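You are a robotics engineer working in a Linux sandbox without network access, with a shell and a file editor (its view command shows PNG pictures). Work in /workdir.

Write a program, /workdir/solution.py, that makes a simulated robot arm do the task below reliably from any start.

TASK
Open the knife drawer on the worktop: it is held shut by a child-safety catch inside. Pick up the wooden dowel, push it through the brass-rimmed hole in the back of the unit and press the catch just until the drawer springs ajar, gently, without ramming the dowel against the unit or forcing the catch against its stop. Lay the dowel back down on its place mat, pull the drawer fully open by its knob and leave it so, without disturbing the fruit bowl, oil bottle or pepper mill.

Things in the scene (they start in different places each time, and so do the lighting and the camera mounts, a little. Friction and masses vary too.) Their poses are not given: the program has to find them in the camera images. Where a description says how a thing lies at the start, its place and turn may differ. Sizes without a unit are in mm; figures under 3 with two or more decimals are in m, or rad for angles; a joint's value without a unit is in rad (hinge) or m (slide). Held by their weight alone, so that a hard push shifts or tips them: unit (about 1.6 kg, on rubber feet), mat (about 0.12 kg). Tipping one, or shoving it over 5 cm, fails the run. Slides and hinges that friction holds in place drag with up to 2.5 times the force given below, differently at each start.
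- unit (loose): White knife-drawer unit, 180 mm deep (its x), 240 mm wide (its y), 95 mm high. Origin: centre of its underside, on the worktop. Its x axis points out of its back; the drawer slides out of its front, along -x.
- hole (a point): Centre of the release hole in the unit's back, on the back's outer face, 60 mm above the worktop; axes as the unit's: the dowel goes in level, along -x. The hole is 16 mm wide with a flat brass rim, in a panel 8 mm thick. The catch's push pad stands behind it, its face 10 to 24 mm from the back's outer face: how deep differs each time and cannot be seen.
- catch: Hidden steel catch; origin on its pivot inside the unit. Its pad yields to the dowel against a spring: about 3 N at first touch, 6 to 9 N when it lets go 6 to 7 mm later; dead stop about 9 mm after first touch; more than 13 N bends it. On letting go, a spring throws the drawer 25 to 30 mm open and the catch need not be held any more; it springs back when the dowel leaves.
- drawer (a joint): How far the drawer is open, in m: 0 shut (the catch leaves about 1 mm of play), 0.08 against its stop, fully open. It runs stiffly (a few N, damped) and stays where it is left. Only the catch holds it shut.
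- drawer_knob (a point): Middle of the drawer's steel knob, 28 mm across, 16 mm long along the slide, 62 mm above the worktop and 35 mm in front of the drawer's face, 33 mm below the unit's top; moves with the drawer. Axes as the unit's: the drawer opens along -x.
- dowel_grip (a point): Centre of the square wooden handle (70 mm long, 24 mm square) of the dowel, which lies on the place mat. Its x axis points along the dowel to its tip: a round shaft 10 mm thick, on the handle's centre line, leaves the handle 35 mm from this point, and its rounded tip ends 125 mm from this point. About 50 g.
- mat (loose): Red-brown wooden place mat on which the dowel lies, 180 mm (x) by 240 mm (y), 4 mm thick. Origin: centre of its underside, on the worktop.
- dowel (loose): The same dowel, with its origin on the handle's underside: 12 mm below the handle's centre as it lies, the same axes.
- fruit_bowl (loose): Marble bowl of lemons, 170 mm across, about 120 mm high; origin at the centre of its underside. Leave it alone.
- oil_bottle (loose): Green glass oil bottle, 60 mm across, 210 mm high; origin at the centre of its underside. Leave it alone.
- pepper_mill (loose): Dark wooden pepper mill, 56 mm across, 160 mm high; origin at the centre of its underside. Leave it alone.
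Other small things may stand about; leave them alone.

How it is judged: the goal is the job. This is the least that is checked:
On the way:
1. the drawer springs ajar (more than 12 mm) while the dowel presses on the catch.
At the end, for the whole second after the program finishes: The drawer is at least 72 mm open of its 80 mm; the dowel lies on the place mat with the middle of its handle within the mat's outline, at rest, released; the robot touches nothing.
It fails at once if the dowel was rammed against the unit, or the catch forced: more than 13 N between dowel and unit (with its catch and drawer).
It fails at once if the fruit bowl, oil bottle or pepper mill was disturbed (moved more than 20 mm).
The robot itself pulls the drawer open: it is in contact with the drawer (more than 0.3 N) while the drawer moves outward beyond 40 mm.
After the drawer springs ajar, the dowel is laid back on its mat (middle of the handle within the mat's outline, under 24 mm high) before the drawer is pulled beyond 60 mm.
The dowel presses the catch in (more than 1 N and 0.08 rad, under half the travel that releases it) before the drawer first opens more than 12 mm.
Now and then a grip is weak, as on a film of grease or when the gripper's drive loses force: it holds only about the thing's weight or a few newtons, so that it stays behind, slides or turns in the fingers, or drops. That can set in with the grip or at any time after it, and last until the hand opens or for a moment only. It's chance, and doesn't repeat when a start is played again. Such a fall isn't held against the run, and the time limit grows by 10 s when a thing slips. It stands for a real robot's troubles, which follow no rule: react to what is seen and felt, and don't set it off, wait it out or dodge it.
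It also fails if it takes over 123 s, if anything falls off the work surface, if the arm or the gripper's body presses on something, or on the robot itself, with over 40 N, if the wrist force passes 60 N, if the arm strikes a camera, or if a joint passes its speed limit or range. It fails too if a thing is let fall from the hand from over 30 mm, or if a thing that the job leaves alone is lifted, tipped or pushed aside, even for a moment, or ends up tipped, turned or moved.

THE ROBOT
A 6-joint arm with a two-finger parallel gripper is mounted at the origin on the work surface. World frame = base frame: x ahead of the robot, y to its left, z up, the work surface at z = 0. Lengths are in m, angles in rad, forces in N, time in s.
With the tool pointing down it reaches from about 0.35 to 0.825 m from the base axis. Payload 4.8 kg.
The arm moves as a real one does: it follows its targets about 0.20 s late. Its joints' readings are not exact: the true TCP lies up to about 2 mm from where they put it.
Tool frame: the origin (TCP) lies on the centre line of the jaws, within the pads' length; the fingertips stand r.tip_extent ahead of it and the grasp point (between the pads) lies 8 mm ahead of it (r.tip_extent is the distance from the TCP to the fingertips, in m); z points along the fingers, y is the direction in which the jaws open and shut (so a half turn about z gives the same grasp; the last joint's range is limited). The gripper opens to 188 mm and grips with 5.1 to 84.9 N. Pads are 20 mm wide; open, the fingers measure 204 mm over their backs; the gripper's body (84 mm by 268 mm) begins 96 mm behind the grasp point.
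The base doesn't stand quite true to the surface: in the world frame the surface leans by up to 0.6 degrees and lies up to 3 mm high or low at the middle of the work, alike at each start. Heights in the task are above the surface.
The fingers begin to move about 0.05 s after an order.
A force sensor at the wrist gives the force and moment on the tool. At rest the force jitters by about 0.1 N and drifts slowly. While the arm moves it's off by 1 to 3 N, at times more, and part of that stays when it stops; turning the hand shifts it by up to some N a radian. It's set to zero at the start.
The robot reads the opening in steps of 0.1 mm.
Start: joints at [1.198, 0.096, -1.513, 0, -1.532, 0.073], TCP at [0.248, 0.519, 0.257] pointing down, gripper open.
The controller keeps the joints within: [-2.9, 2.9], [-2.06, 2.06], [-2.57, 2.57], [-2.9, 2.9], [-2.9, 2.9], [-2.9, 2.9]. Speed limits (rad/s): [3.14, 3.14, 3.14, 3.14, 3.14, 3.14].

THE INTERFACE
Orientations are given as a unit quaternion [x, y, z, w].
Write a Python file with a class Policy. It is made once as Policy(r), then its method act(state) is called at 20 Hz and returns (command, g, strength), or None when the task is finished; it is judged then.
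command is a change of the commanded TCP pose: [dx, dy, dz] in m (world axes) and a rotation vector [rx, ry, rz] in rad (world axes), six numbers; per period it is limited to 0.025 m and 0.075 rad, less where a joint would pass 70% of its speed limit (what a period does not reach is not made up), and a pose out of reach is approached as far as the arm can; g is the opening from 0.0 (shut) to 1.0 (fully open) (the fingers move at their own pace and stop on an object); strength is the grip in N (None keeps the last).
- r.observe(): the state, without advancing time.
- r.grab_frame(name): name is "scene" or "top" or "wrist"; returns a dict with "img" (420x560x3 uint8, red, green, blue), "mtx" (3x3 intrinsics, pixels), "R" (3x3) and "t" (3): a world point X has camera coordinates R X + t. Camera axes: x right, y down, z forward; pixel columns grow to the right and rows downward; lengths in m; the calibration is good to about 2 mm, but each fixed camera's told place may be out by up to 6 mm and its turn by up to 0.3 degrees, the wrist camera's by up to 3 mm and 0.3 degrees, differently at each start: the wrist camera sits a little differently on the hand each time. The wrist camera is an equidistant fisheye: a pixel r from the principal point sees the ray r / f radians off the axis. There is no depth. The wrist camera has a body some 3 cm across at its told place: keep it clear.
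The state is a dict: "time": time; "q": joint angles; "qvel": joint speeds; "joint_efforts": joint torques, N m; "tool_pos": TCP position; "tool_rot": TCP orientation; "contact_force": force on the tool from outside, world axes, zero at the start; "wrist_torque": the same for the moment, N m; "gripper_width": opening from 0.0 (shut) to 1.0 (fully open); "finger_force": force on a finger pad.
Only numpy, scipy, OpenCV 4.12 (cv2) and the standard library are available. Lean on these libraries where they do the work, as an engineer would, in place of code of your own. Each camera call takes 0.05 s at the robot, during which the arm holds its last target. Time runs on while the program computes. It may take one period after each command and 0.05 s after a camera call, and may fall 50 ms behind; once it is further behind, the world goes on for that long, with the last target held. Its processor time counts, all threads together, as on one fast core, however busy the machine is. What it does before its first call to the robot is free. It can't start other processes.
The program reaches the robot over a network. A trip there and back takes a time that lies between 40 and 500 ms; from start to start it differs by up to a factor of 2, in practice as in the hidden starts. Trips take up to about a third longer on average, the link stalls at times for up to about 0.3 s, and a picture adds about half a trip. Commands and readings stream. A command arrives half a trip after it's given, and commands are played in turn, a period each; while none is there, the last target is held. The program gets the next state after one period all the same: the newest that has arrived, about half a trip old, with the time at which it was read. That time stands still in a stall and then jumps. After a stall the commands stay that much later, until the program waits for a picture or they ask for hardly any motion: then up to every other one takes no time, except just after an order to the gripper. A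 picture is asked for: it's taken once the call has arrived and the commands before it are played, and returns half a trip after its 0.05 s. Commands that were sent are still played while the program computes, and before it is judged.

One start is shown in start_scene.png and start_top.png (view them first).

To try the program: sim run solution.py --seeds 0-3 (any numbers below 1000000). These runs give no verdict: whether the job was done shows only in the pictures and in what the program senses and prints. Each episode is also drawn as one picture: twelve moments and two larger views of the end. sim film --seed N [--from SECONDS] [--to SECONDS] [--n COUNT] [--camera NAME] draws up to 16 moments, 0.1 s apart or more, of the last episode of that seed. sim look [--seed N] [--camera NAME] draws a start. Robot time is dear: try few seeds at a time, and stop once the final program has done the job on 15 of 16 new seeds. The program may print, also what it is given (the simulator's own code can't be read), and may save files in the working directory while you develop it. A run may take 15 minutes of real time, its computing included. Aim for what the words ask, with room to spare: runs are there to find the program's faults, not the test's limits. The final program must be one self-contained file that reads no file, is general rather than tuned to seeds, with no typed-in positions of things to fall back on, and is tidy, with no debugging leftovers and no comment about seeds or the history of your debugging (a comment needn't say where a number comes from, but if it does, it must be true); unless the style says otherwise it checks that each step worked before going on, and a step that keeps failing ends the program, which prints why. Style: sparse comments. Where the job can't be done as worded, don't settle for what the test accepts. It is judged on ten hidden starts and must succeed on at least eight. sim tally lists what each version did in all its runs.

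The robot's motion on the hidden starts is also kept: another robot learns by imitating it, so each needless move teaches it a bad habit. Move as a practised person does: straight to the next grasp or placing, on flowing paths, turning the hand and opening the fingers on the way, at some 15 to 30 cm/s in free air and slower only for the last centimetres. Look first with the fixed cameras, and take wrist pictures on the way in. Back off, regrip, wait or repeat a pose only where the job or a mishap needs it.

```bash
cd /workdir; ls -la; sim --help; nproc; python3 -c "import cv2,scipy;print(cv2.__version__,scipy.__version__)"
```

View /workdir/start_scene.png

View /workdir/start_top.png

```text
total 608
drwxr-xr-x  3 agent agent   4096 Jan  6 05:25 .
drwxr-xr-x 23 root  root    4096 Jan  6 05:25 ..
drwxr-xr-x  2 agent agent   4096 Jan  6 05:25 pics
-rw-r--r--  1 agent agent 316942 Jan  1  1970 start_scene.png
-rw-r--r--  1 agent agent 287355 Jan  1  1970 start_top.png
usage: sim [-h] {run,look,film,tally} ...

positional arguments:
  {run,look,film,tally}

options:
  -h, --help            show this help message and exit
4
4.12.0 1.16.1
```

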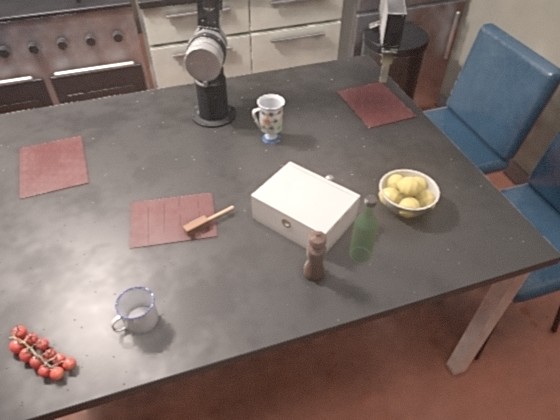

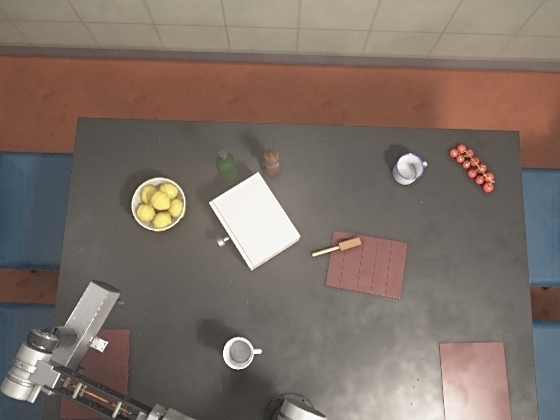

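```bash
cd /workdir; for c in run look film tally; do sim $c --help; done; ls pics; sim look --seed 1; sim look --seed 2 --camera top; ls pics
```

```text
usage: sim run [-h] [--seeds SEEDS] [--film] program

positional arguments:
  program

options:
  -h, --help     show this help message and exit
  --seeds SEEDS
  --film
usage: sim look [-h] [--seed SEED] [--camera CAMERA]

options:
  -h, --help       show this help message and exit
  --seed SEED
  --camera CAMERA
usage: sim film [-h] [--seed SEED] [--from START] [--to STOP] [--n N]
                [--camera CAMERA]

options:
  -h, --help       show this help message and exit
  --seed SEED
  --from START
  --to STOP
  --n N
  --camera CAMERA
usage: sim tally [-h] [program]

positional arguments:
  program

options:
  -h, --help  show this help message and exit
picture: /workdir/pics/look_1.png
picture: /workdir/pics/look_2.png
look_1.png
look_2.png
```

View /workdir/pics/look_1.png

View /workdir/pics/look_2.png

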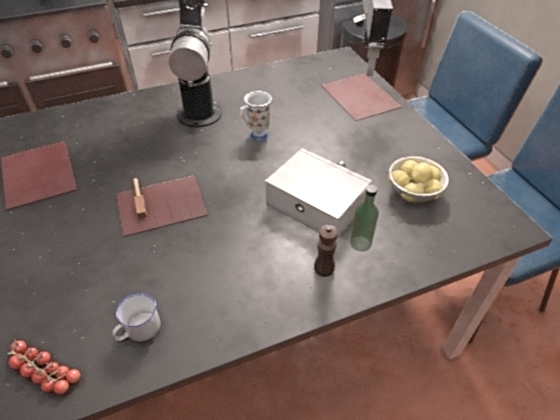

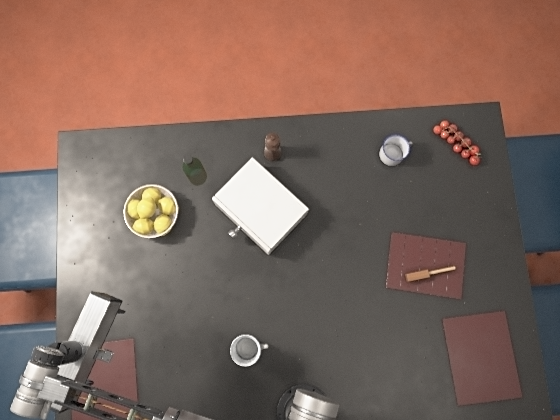

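```bash
cd /workdir; mkdir -p data; cat > grab.py <<'E'
import numpy as np, pickle, time, os, glob
class Policy:
    def __init__(s, r):
        s.r=r
        print([a for a in dir(r) if not a.startswith('_')], r.tip_extent)
    def act(s, st):
        d={'st':st}
        for n in ('top','scene','wrist'):
            d[n]=s.r.grab_frame(n); print(n, s.r.observe()['time'], end=' ')
        k=len(glob.glob('/workdir/data/g_*.pkl'))
        import hashlib
        h=hashlib.md5(d['top']['img'].tobytes()).hexdigest()[:6]
        pickle.dump(d,open(f'/workdir/data/g_{h}.pkl','wb')); print('saved',h)
        return None
E
time sim run grab.py --seeds 0-15; ls data pics
```

```text
seed 0: ran (3.15 s)
  peaks (forces smoothed over 0.04 s; joint_speed as a share of its limit): {'wrist_N': 0.05, 'joint_speed': 0.0}
  printed:
    ['IKError', 'grab_frame', 'observe', 'tip_extent'] 0.019
    top 0.425 scene 1.0667 wrist 1.675 saved 2c7006
seed 1: ran (2.48 s)
  peaks (forces smoothed over 0.04 s; joint_speed as a share of its limit): {'wrist_N': 0.05, 'joint_speed': 0.0}
  printed:
    ['IKError', 'grab_frame', 'observe', 'tip_extent'] 0.019
    top 0.275 scene 0.65 wrist 1.075 saved 756a6d
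seed 2: ran (2.46 s)
  peaks (forces smoothed over 0.04 s; joint_speed as a share of its limit): {'wrist_N': 0.05, 'joint_speed': 0.0}
  printed:
    ['IKError', 'grab_frame', 'observe', 'tip_extent'] 0.019
    top 0.2583 scene 0.6583 wrist 1.05 saved 0353cb
seed 3: ran (2.63 s)
  peaks (forces smoothed over 0.04 s; joint_speed as a share of its limit): {'wrist_N': 0.05, 'joint_speed': 0.0}
  printed:
    ['IKError', 'grab_frame', 'observe', 'tip_extent'] 0.019
    top 0.3083 scene 0.7583 wrist 1.2083 saved 610b1c
seed 4: ran (3.11 s)
  peaks (forces smoothed over 0.04 s; joint_speed as a share of its limit): {'wrist_N': 0.05, 'joint_speed': 0.0}
  printed:
    ['IKError', 'grab_frame', 'observe', 'tip_extent'] 0.019
    top 0.4 scene 1.0083 wrist 1.6167 saved 1b6111
seed 5: ran (3.17 s)
  peaks (forces smoothed over 0.04 s; joint_speed as a share of its limit): {'wrist_N': 0.05, 'joint_speed': 0.0}
  printed:
    ['IKError', 'grab_frame', 'observe', 'tip_extent'] 0.019
    top 0.3917 scene 1.0583 wrist 1.6417 saved 09fa5b
seed 6: ran (2.96 s)
  peaks (forces smoothed over 0.04 s; joint_speed as a share of its limit): {'wrist_N': 0.05, 'joint_speed': 0.0}
  printed:
    ['IKError', 'grab_frame', 'observe', 'tip_extent'] 0.019
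    top 0.3417 scene 0.825 wrist 1.5167 saved 5b5da9
seed 7: ran (3.08 s)
  peaks (forces smoothed over 0.04 s; joint_speed as a share of its limit): {'wrist_N': 0.05, 'joint_speed': 0.0}
  printed:
    ['IKError', 'grab_frame', 'observe', 'tip_extent'] 0.019
    top 0.4083 scene 0.9667 wrist 1.6 saved d9a065
seed 8: ran (2.53 s)
  peaks (forces smoothed over 0.04 s; joint_speed as a share of its limit): {'wrist_N': 0.05, 'joint_speed': 0.0}
  printed:
    ['IKError', 'grab_frame', 'observe', 'tip_extent'] 0.019
    top 0.2833 scene 0.725 wrist 1.1083 saved d2c53c
seed 9: ran (2.83 s)
  peaks (forces smoothed over 0.04 s; joint_speed as a share of its limit): {'wrist_N': 0.05, 'joint_speed': 0.0}
  printed:
    ['IKError', 'grab_frame', 'observe', 'tip_extent'] 0.019
    top 0.3667 scene 0.8417 wrist 1.3667 saved c9c0a1
seed 10: ran (3.18 s)
  peaks (forces smoothed over 0.04 s; joint_speed as a share of its limit): {'wrist_N': 0.05, 'joint_speed': 0.0}
  printed:
    ['IKError', 'grab_frame', 'observe', 'tip_extent'] 0.019
    top 0.4417 scene 1.0667 wrist 1.6833 saved 38d445
seed 11: ran (2.56 s)
  peaks (forces smoothed over 0.04 s; joint_speed as a share of its limit): {'wrist_N': 0.05, 'joint_speed': 0.0}
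  printed:
    ['IKError', 'grab_frame', 'observe', 'tip_extent'] 0.019
    top 0.3 scene 0.7083 wrist 1.1167 saved 2bff7a
seed 12: ran (2.5 s)
  peaks (forces smoothed over 0.04 s; joint_speed as a share of its limit): {'wrist_N': 0.05, 'joint_speed': 0.0}
  printed:
    ['IKError', 'grab_frame', 'observe', 'tip_extent'] 0.019
    top 0.2417 scene 0.6917 wrist 1.0917 saved ca77c8
seed 13: ran (3.13 s)
  peaks (forces smoothed over 0.04 s; joint_speed as a share of its limit): {'wrist_N': 0.05, 'joint_speed': 0.0}
  printed:
    ['IKError', 'grab_frame', 'observe', 'tip_extent'] 0.019
    top 0.425 scene 1.0583 wrist 1.65 saved 129bda
seed 14: ran (2.65 s)
  peaks (forces smoothed over 0.04 s; joint_speed as a share of its limit): {'wrist_N': 0.05, 'joint_speed': 0.0}
  printed:
    ['IKError', 'grab_frame', 'observe', 'tip_extent'] 0.019
    top 0.3083 scene 0.7833 wrist 1.2167 saved c76928
seed 15: ran (2.71 s)
  peaks (forces smoothed over 0.04 s; joint_speed as a share of its limit): {'wrist_N': 0.05, 'joint_speed': 0.0}
  printed:
    ['IKError', 'grab_frame', 'observe', 'tip_extent'] 0.019
    top 0.325 scene 0.8 wrist 1.275 saved fda317
16 run
data:
g_0353cb.pkl
g_09fa5b.pkl
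g_129bda.pkl
g_1b6111.pkl
g_2bff7a.pkl
g_2c7006.pkl
g_38d445.pkl
g_5b5da9.pkl
g_610b1c.pkl
g_756a6d.pkl
g_c76928.pkl
g_c9c0a1.pkl
g_ca77c8.pkl
g_d2c53c.pkl
g_d9a065.pkl
g_fda317.pkl

pics:
look_1.png
look_2.png

real	0m23.920s
user	0m0.021s
sys	0m0.008s
```

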